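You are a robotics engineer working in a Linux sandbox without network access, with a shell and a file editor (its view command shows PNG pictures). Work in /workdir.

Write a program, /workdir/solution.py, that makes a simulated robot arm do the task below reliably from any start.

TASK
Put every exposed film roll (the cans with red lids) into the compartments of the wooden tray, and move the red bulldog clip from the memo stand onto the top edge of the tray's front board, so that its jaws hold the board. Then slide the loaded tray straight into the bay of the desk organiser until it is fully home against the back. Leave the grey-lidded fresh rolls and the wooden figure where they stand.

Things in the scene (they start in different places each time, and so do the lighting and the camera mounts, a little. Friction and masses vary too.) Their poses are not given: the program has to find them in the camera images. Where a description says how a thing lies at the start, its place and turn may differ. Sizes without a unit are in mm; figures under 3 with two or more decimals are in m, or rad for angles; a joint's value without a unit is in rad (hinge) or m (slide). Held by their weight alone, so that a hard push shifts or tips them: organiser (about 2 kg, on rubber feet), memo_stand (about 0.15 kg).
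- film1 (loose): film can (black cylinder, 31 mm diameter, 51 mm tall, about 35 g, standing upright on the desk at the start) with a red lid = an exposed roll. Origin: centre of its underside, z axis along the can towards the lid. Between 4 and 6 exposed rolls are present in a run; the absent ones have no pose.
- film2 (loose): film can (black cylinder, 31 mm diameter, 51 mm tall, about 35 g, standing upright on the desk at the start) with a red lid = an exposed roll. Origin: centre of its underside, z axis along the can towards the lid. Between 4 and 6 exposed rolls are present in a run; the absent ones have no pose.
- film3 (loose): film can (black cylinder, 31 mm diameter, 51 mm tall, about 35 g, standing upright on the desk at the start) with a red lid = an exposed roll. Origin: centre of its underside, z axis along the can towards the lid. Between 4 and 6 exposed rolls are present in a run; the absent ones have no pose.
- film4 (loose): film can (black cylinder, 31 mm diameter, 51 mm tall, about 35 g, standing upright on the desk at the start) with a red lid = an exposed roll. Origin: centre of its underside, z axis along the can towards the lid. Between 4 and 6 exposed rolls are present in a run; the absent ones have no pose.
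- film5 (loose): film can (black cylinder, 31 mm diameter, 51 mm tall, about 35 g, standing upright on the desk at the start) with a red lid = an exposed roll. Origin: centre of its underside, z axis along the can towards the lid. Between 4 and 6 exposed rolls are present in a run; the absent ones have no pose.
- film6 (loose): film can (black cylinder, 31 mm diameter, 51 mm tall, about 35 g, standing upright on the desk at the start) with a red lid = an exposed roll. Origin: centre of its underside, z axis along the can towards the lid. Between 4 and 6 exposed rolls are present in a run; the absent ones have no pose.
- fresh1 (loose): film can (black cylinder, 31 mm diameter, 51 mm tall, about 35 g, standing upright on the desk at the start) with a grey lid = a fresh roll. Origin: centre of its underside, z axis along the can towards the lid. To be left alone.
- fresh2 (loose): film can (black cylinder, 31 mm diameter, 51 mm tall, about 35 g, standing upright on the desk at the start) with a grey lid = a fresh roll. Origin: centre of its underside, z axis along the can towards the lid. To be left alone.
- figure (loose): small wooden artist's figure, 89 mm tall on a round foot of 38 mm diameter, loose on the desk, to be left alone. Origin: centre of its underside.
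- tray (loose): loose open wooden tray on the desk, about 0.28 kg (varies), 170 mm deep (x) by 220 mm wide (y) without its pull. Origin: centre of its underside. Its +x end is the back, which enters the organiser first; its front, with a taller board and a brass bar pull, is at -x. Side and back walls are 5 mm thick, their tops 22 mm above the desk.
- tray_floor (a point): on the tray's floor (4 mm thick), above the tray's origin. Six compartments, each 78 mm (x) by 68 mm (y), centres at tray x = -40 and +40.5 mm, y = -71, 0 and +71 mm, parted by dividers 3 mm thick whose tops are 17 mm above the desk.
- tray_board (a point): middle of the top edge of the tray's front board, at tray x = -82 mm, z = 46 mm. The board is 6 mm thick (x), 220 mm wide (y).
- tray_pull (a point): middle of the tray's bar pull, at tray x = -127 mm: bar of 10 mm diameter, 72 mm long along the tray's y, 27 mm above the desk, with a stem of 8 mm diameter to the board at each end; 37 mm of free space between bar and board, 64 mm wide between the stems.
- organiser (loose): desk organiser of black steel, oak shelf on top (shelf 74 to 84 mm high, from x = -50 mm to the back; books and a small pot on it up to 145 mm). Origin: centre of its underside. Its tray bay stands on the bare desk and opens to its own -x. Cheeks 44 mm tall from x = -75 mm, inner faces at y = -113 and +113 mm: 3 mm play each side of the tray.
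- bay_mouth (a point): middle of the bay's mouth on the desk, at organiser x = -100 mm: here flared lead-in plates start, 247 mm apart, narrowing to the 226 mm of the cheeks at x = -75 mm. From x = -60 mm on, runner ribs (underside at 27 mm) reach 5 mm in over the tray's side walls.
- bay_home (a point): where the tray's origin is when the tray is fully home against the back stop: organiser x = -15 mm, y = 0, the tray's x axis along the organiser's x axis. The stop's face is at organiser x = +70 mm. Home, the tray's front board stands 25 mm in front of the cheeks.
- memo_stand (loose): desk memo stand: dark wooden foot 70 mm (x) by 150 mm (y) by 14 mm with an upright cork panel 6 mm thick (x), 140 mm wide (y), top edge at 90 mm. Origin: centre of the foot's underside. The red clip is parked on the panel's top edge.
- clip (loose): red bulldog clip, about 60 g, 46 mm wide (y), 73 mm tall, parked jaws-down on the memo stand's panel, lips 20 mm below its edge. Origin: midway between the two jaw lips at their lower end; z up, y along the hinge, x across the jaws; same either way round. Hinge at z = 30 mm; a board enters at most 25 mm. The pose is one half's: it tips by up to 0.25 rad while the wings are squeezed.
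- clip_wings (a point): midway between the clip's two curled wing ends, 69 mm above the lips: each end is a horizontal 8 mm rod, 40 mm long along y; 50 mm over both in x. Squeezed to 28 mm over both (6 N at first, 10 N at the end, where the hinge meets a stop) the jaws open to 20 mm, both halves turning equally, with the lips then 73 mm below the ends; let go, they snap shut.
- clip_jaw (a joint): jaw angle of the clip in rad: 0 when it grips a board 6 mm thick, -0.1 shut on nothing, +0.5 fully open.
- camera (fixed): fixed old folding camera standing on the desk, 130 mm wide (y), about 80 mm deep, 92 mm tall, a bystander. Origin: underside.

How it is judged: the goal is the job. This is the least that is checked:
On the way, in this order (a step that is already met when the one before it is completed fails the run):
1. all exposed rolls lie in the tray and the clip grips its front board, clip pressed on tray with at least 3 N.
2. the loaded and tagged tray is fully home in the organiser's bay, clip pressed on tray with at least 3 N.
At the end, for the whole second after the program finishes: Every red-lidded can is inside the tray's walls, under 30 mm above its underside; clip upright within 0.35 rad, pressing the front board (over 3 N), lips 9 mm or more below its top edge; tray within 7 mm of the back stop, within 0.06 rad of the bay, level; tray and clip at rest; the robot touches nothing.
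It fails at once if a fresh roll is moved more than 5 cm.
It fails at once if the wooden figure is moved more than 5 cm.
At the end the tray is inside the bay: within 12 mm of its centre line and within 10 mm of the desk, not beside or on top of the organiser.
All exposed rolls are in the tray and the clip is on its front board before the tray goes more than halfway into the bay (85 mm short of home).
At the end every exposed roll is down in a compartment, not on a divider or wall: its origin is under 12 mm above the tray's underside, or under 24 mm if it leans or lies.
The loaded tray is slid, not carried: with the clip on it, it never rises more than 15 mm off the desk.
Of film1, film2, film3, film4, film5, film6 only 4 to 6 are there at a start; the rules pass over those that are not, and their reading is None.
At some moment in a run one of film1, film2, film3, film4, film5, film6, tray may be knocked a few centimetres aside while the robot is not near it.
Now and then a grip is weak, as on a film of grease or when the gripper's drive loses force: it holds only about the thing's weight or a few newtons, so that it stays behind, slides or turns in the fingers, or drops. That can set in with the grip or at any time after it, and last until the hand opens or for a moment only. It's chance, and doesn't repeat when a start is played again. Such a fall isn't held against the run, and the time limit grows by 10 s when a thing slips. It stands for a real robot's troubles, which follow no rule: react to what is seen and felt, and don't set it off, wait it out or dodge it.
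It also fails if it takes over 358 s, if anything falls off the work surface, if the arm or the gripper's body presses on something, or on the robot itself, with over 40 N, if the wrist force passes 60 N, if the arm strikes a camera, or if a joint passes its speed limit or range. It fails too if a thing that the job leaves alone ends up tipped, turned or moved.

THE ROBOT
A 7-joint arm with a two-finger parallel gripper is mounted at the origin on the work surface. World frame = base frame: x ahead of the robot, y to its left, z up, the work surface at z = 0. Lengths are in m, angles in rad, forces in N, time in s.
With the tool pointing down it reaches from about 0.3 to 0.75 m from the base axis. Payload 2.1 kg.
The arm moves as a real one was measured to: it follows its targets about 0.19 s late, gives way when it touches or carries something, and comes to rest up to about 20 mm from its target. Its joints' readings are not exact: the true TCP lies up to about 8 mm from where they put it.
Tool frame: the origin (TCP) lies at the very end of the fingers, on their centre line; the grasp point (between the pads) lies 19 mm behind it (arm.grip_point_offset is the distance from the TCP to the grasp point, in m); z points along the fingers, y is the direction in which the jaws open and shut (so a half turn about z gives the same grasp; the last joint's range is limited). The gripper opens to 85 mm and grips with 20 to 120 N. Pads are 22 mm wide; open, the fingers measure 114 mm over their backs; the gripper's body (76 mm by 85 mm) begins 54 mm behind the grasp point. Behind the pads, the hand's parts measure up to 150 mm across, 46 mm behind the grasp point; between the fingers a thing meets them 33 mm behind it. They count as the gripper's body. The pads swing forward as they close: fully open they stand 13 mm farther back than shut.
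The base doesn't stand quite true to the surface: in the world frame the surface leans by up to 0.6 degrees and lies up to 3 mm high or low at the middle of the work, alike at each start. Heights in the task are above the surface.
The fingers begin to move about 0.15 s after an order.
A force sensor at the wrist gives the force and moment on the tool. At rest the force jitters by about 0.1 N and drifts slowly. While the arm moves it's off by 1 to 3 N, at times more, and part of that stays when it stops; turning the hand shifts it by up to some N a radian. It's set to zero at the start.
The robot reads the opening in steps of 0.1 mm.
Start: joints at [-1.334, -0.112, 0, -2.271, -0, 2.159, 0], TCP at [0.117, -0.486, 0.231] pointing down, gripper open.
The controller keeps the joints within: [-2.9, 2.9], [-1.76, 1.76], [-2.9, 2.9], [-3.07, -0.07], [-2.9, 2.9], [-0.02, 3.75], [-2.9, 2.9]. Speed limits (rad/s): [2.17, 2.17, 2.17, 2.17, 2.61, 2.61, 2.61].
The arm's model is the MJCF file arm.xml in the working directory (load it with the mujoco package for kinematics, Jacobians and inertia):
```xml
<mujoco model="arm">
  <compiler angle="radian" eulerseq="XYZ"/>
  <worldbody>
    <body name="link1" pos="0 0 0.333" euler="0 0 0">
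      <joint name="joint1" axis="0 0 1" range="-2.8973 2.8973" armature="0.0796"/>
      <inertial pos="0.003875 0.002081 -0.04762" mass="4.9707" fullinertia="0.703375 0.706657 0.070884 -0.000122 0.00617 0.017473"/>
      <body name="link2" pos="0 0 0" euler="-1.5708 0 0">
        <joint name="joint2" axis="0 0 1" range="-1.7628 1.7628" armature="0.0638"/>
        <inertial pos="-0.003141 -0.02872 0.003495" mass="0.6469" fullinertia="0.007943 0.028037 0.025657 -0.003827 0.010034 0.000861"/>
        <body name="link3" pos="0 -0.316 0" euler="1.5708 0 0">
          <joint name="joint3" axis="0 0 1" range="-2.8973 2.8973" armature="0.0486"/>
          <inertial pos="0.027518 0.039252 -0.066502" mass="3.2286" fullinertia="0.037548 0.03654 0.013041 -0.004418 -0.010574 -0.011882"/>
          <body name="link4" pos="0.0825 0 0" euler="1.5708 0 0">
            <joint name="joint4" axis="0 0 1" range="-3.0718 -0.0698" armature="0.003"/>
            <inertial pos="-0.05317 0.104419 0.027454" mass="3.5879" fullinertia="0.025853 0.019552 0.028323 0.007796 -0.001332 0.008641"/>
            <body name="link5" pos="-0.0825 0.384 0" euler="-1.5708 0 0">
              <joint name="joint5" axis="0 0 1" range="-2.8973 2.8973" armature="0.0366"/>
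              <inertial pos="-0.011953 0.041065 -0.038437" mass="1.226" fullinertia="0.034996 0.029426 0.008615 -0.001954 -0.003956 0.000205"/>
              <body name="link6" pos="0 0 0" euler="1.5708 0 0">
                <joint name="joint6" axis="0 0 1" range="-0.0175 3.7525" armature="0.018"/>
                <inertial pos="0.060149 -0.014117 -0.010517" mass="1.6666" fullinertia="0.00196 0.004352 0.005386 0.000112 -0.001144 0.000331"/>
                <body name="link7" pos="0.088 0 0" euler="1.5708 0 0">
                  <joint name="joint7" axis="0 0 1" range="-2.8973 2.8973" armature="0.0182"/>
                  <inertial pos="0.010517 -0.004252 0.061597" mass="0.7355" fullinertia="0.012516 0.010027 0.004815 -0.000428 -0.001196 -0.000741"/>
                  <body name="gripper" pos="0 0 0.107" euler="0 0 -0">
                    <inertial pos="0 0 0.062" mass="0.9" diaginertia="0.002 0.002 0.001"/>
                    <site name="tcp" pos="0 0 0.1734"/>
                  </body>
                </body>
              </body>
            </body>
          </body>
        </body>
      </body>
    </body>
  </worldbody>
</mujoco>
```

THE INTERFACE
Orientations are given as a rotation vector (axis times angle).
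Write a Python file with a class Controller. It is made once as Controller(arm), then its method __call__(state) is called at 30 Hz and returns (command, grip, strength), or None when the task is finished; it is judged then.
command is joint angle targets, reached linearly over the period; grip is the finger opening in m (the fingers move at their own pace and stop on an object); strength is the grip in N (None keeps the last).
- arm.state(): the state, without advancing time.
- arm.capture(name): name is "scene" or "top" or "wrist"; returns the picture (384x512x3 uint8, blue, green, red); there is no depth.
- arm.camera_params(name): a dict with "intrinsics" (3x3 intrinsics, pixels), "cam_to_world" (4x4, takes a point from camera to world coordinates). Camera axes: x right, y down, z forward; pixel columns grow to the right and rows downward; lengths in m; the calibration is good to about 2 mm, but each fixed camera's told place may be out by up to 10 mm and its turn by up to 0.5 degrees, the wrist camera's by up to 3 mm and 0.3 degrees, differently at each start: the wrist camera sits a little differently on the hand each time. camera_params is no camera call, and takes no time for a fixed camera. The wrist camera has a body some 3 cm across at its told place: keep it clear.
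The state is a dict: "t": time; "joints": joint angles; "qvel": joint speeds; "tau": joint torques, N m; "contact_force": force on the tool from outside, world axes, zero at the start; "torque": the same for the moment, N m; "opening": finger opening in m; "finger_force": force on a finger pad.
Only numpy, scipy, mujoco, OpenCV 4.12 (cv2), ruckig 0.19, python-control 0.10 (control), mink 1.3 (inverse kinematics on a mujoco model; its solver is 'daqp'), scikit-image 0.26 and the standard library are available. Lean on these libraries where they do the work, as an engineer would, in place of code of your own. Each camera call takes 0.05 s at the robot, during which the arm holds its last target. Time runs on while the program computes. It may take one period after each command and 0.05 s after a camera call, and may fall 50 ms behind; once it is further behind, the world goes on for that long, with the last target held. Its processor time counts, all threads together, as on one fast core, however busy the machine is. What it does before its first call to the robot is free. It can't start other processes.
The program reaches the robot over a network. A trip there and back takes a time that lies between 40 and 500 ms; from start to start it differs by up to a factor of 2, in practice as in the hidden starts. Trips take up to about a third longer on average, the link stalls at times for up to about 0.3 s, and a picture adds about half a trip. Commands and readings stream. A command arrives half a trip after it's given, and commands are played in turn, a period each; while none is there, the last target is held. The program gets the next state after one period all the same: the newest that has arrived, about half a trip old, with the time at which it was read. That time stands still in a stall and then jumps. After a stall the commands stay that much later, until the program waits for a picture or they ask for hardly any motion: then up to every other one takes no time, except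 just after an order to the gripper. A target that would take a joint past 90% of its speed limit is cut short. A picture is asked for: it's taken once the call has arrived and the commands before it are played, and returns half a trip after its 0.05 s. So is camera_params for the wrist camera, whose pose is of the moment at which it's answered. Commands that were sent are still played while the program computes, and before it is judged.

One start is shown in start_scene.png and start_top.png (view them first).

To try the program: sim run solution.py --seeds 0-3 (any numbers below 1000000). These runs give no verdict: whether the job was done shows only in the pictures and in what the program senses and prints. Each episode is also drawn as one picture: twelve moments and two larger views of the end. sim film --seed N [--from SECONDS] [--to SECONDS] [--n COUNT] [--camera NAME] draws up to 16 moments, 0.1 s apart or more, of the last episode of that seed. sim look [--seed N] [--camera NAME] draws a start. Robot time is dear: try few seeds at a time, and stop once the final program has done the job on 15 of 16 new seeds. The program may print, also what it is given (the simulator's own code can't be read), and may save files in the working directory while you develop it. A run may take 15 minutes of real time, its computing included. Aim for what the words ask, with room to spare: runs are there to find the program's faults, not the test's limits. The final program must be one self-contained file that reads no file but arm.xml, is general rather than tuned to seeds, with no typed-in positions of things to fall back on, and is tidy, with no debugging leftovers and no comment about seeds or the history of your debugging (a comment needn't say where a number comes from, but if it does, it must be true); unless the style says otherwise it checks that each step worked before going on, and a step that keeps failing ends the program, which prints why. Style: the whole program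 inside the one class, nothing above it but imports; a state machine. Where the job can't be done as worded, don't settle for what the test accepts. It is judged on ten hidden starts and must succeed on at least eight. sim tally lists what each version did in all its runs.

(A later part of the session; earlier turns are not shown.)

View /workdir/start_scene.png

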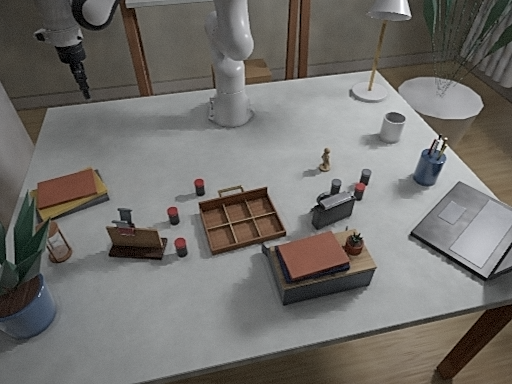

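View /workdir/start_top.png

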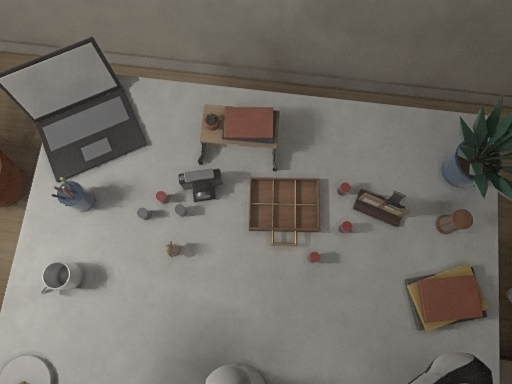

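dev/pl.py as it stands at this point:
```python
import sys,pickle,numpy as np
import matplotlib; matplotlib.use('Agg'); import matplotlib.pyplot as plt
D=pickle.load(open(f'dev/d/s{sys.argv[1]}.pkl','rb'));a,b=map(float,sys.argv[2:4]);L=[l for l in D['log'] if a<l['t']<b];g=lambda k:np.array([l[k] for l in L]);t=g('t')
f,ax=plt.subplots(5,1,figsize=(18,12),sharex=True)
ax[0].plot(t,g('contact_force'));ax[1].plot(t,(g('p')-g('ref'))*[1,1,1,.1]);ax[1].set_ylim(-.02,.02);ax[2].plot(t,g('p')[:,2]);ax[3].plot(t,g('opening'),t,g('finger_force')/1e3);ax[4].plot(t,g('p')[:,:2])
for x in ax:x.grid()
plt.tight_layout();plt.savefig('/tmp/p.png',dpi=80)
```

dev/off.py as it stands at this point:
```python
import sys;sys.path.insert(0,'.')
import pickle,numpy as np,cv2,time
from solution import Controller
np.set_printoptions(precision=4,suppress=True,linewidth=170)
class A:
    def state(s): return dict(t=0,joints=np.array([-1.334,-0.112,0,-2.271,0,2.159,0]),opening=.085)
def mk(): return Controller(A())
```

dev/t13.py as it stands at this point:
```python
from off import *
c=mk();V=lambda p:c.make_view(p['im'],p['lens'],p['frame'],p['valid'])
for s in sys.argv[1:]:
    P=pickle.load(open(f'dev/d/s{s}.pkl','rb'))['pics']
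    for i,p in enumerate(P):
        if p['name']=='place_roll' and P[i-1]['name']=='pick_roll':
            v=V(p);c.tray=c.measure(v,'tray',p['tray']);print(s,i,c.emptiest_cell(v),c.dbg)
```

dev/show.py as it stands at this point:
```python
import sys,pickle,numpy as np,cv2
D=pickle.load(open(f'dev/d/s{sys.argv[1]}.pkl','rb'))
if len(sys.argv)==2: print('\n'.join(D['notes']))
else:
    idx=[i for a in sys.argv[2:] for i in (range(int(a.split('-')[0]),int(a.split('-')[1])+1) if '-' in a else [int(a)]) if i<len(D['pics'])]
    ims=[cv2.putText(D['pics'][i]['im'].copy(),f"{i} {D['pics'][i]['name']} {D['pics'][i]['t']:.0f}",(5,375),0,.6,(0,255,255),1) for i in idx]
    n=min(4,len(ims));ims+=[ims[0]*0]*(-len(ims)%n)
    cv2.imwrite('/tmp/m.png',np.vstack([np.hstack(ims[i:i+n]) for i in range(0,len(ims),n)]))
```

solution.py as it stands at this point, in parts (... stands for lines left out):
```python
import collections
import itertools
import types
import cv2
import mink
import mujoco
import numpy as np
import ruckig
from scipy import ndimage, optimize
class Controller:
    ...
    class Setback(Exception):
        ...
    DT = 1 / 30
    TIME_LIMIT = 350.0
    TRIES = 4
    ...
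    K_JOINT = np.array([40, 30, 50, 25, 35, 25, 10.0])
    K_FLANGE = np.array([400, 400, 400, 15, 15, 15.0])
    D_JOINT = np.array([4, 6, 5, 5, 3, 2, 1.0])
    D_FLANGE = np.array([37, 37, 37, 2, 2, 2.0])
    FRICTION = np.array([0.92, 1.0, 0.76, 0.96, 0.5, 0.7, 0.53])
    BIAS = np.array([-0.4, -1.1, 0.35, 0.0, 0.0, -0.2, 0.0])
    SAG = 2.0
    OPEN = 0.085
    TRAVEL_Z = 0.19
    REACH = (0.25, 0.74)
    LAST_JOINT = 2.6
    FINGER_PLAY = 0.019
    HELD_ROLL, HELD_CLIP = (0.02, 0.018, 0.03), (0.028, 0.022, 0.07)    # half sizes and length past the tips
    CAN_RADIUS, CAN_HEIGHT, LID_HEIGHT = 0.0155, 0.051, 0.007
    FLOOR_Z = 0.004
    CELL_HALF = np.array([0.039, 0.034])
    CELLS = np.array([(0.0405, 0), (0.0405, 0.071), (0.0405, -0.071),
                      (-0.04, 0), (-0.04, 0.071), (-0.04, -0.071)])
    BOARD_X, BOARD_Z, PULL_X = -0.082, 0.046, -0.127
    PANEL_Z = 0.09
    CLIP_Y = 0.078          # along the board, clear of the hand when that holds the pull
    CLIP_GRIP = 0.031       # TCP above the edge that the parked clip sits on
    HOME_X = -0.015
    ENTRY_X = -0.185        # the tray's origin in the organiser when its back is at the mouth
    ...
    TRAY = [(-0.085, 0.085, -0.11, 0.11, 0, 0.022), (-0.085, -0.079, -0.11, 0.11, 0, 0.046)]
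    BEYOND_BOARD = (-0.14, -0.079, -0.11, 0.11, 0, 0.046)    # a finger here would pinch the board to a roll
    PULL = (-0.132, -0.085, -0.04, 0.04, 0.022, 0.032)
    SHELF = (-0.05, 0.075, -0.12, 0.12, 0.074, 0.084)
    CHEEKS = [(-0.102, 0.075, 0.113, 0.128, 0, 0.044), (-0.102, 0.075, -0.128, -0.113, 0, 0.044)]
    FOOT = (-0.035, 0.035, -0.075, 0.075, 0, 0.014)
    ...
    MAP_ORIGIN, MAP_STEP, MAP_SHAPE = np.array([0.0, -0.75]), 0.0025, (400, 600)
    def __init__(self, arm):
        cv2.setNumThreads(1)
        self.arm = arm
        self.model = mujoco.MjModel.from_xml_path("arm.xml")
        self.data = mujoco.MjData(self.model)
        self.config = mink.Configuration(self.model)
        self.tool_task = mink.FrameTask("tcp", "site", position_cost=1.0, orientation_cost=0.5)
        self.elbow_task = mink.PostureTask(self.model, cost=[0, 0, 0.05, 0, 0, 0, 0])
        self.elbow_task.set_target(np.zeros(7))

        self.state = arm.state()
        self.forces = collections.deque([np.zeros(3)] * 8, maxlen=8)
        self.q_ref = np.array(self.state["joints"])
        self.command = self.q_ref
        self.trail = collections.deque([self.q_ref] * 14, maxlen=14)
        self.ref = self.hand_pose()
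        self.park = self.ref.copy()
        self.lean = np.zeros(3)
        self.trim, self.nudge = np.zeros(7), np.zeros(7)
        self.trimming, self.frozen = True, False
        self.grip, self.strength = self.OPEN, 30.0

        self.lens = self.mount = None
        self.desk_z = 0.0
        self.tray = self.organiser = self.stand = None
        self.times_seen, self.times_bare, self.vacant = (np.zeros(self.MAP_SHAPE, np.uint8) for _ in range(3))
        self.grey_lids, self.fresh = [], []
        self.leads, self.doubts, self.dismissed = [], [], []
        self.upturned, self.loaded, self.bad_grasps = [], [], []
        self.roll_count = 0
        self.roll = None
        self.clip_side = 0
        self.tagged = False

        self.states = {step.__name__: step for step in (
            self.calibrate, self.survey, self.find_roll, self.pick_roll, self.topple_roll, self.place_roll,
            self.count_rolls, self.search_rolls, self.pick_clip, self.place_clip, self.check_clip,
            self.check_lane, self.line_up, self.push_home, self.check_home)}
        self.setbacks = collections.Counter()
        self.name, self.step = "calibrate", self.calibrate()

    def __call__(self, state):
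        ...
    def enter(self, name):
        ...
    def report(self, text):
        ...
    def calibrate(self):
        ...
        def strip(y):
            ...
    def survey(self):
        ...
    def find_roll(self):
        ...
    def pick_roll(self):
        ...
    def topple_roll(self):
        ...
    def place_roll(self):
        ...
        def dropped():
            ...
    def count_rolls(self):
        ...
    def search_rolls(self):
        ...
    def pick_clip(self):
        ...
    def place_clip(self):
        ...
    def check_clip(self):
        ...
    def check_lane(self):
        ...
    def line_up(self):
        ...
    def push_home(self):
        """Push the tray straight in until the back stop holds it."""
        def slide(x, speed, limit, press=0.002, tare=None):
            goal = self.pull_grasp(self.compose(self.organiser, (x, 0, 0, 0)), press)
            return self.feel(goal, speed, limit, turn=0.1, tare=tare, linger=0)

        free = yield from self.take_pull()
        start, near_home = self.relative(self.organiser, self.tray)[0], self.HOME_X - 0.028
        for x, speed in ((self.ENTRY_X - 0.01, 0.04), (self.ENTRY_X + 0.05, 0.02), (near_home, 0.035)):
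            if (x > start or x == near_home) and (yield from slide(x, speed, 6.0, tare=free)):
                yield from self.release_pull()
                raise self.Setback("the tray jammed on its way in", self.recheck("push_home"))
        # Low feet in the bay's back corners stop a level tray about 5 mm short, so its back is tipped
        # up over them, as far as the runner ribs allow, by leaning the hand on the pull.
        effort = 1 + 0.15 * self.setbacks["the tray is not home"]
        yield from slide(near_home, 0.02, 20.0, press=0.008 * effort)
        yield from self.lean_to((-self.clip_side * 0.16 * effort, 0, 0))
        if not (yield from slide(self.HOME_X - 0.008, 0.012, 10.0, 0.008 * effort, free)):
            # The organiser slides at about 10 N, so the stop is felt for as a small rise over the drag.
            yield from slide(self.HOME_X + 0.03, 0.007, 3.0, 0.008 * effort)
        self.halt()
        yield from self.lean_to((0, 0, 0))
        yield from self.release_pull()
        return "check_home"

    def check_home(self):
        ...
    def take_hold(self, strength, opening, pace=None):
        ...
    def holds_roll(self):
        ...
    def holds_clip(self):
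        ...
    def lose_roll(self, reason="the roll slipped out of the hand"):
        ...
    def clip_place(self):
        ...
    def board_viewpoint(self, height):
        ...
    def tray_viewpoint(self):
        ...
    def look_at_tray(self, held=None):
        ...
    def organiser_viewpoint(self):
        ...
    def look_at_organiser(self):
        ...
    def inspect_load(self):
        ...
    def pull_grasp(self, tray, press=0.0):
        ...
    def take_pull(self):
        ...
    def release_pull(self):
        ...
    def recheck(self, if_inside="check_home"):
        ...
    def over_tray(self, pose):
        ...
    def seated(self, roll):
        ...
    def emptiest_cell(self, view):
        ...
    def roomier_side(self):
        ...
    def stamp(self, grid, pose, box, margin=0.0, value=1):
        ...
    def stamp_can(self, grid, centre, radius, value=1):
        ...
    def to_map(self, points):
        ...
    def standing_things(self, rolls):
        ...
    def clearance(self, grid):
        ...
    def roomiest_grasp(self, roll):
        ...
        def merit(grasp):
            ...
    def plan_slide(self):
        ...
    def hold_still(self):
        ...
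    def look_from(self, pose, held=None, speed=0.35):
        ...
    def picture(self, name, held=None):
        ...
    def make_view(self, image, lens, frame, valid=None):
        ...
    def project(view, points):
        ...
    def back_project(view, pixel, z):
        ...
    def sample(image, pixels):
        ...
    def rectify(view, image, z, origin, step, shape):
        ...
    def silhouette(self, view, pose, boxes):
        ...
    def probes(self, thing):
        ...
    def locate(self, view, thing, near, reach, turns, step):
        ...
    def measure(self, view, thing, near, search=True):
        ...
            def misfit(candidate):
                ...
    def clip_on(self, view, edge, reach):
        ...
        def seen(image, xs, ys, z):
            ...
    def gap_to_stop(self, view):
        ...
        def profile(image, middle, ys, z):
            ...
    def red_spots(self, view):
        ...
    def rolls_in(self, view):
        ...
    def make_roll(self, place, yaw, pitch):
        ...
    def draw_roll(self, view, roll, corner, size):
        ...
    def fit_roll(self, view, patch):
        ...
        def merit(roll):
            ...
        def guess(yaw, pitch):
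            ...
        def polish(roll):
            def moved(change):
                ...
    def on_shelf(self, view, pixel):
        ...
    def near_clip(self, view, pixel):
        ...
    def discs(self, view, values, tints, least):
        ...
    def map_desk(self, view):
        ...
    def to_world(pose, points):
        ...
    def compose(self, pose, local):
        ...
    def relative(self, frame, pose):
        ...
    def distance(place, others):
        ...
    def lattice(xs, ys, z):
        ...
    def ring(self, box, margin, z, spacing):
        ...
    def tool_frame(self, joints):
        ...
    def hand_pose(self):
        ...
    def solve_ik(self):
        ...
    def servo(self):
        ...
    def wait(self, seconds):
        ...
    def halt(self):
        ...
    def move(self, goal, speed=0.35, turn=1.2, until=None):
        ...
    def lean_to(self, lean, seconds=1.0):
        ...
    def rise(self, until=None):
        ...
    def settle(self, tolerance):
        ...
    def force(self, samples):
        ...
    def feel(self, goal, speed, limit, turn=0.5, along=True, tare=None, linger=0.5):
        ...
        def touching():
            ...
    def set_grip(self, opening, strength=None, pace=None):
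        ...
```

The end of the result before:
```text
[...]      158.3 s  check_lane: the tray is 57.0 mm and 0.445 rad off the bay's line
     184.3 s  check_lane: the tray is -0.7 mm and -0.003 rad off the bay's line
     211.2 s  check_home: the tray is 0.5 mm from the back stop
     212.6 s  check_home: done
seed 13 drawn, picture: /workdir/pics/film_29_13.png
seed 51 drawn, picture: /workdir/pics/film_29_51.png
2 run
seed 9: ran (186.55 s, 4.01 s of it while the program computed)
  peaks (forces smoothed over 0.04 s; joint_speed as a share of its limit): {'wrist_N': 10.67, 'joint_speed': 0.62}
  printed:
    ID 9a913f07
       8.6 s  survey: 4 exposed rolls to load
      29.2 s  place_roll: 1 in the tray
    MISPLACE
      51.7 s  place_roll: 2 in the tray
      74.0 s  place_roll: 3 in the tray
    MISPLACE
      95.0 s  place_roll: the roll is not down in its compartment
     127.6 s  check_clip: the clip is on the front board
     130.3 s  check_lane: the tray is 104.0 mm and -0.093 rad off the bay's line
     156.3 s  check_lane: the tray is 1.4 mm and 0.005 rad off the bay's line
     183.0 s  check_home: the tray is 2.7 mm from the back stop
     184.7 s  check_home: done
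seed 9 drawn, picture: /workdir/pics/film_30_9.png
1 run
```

```bash
cd /workdir && python dev/show.py 13 | awk '$1>176'; python dev/show.py 9 | awk '$1>88 && $1<108 || $1>156';  python dev/show.py 51 | awk '$1>190'; python dev/pl.py 13 183 240; cat > dev/t19.py <<'EOF'
from off import *
out=[]
for s in map(int,sys.argv[1:]):
    P=pickle.load(open(f'dev/d/s{s}.pkl','rb'))['pics']
    out+=[cv2.putText(p['im'].copy(),f"{s} {p['t']:.0f}",(5,375),0,.6,(0,255,255),1) for p in P if p['name']=='check_home']
out+=[out[0]*0]*(-len(out)%4)
cv2.imwrite('/tmp/m.png',np.vstack([np.hstack(out[i:i+4]) for i in range(0,len(out),4)]))
EOF
python dev/t19.py 13 51 9
```

View /tmp/m.png

View /tmp/p.png

```text
 [-0.229  -0.0081  0.      0.    ]
 [-0.222  -0.      0.      0.    ]]
176.1 [36] check_lane tray [ 0.5651  0.0504  0.0049 -0.0827]
176.1 [36] check_lane rolls [([0.529, 0.053, 0.0], 1.57, True), ([0.599, -0.025, 0.0], 1.57, True), ([0.612, 0.115, 0.0], 1.57, True), ([0.612, 0.043, -0.195], 0.37, True)]
182.6 [36] push_home feel False [-0.0007  0.0001  0.0002 -0.0012]
183.8 [36] push_home grip (0.0, 110.0, 0.05) 0.0062 107.8
184.7 [36] push_home feel False [-0.0086  0.0011  0.0026 -0.0025]
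187.9 [36] push_home feel False [-0.0065  0.0013  0.0024 -0.0002]
190.8 [36] push_home feel False [-0.0084  0.0014  0.0022 -0.0003]
191.2 [36] push_home feel False [-0.0022  0.0009  0.0081 -0.0003]
194.0 [36] push_home feel False [-0.008   0.0019  0.0069 -0.0037]
196.6 [36] push_home feel True [-0.0328  0.0028  0.0068 -0.001 ]
198.9 [36] push_home grip (0.03,) 0.03 0.0
207.7 [37] push_home feel False [-0.0005 -0.0007  0.0011  0.0005]
208.9 [37] push_home grip (0.0, 110.0, 0.05) 0.0059 108.0
209.8 [37] push_home feel False [ 0.0115 -0.0013  0.0044  0.0016]
210.3 [37] push_home feel False [ 0.0051 -0.0007  0.0114  0.0021]
213.1 [37] push_home feel False [-0.0098  0.0015  0.0104 -0.0022]
215.5 [37] push_home feel True [-0.0337  0.0035  0.0105 -0.0039]
217.7 [37] push_home grip (0.03,) 0.03 0.0
226.4 [38] push_home feel False [-0.0008 -0.0004  0.0015 -0.0001]
227.6 [38] push_home grip (0.0, 110.0, 0.05) 0.0059 107.8
228.4 [38] push_home feel False [ 0.0104 -0.0007  0.0048 -0.0033]
229.1 [38] push_home feel False [ 0.0049 -0.0002  0.0129 -0.0019]
231.8 [38] push_home feel False [-0.0105  0.0017  0.012  -0.0035]
234.3 [38] push_home feel True [-0.0338  0.0037  0.0121 -0.0053]
236.5 [38] push_home grip (0.03,) 0.03 0.0
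245.2 [39] push_home feel False [-0.0002 -0.0007  0.0012  0.0001]
246.4 [39] push_home grip (0.0, 110.0, 0.05) 0.0059 107.8
247.3 [39] push_home feel False [ 0.0152 -0.0012  0.004  -0.0056]
247.9 [39] push_home feel False [ 0.0047 -0.0004  0.0137 -0.0026]
250.8 [39] push_home feel False [-0.0119  0.0016  0.0129 -0.0031]
253.4 [39] push_home feel True [-0.0336  0.0037  0.0129 -0.0058]
255.7 [39] push_home grip (0.03,) 0.03 0.0
91.7 [20] place_roll feel True [-0.0002 -0.0004  0.022   0.0016]
92.3 [20] place_roll grip (0.043,) 0.0431 0.0
95.0 [21] place_roll tray [ 0.5164  0.0634  0.0052 -0.0514]
95.0 [21] place_roll rolls [([0.463, 0.064, -3.211], 0.18, True), ([0.563, 0.139, 1.51], 0.2, True), ([0.556, -0.012, 0.0], 1.57, True), ([0.568, 0.05, 0.0], 1.57, True)]
101.2 [23] count_rolls tray [ 0.5162  0.0635  0.0057 -0.0482]
101.2 [23] count_rolls rolls [([0.463, 0.063, 3.009], 0.21, True), ([0.563, 0.139, 1.51], 0.2, True), ([0.556, -0.012, 0.0], 1.57, True), ([0.568, 0.05, 0.0], 1.57, True)]
104.5 [24] pick_clip stand [ 0.6414 -0.2651  0.0023 -0.2575]
104.5 [24] pick_clip clip [ 0.6392 -0.2733  0.0923 -0.2575] None
106.5 [25] pick_clip stand [ 0.6423 -0.264   0.0025 -0.254 ]
106.5 [25] pick_clip clip [ 0.6403 -0.2718  0.0925 -0.254 ] None
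 [-0.2706  0.104   0.     -0.0459]
 [-0.202  -0.      0.      0.    ]]
156.3 [33] check_lane tray [ 0.5889 -0.0366  0.0049  0.0421]
156.3 [33] check_lane rolls [([0.536, -0.041, -3.17], 0.21, True), ([0.627, 0.045, 1.661], 0.37, True), ([0.636, -0.108, 0.0], 1.57, True), ([0.642, -0.045, 0.0], 1.57, True)]
163.4 [33] push_home feel False [-0.0007  0.0008  0.0005 -0.0005]
164.7 [33] push_home grip (0.0, 110.0, 0.05) 0.0061 107.8
165.2 [33] push_home feel False [-0.0073  0.0012  0.003   0.0054]
168.3 [33] push_home feel False [-0.0098 -0.0009  0.003   0.0032]
171.2 [33] push_home feel False [-0.0146 -0.001   0.0028  0.0033]
171.7 [33] push_home feel False [-0.0015 -0.0006  0.0087  0.0032]
174.4 [33] push_home feel False [-0.0092 -0.0008  0.0074  0.0025]
177.2 [33] push_home feel True [-0.0318 -0.0015  0.0074  0.0019]
179.4 [33] push_home grip (0.03,) 0.03 0.0
184.7 [35] check_home clip [0.6889 0.0381 0.0509 0.0379] None
 [-0.1999  0.0284  0.      0.2229]
 [-0.1999  0.      0.      0.    ]
 [-0.202  -0.      0.      0.    ]]
191.3 [37] push_home feel False [ 0.0004 -0.0001  0.0005  0.001 ]
192.4 [37] push_home grip (0.0, 110.0, 0.05) 0.0064 107.6
192.9 [37] push_home feel False [-0.0059  0.0001  0.0029 -0.0016]
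196.1 [37] push_home feel False [-0.0051  0.0013  0.0027 -0.0007]
198.9 [37] push_home feel False [-0.0081  0.0015  0.0025 -0.0008]
199.4 [37] push_home feel False [-0.0008  0.0009  0.0084 -0.0008]
202.2 [37] push_home feel False [-0.0061  0.0017  0.0072 -0.0003]
205.1 [37] push_home feel True [-0.0283  0.0031  0.0072 -0.0016]
207.3 [37] push_home grip (0.03,) 0.03 0.0
212.6 [39] check_home clip [ 0.6842 -0.072   0.0474 -0.0691] None
```

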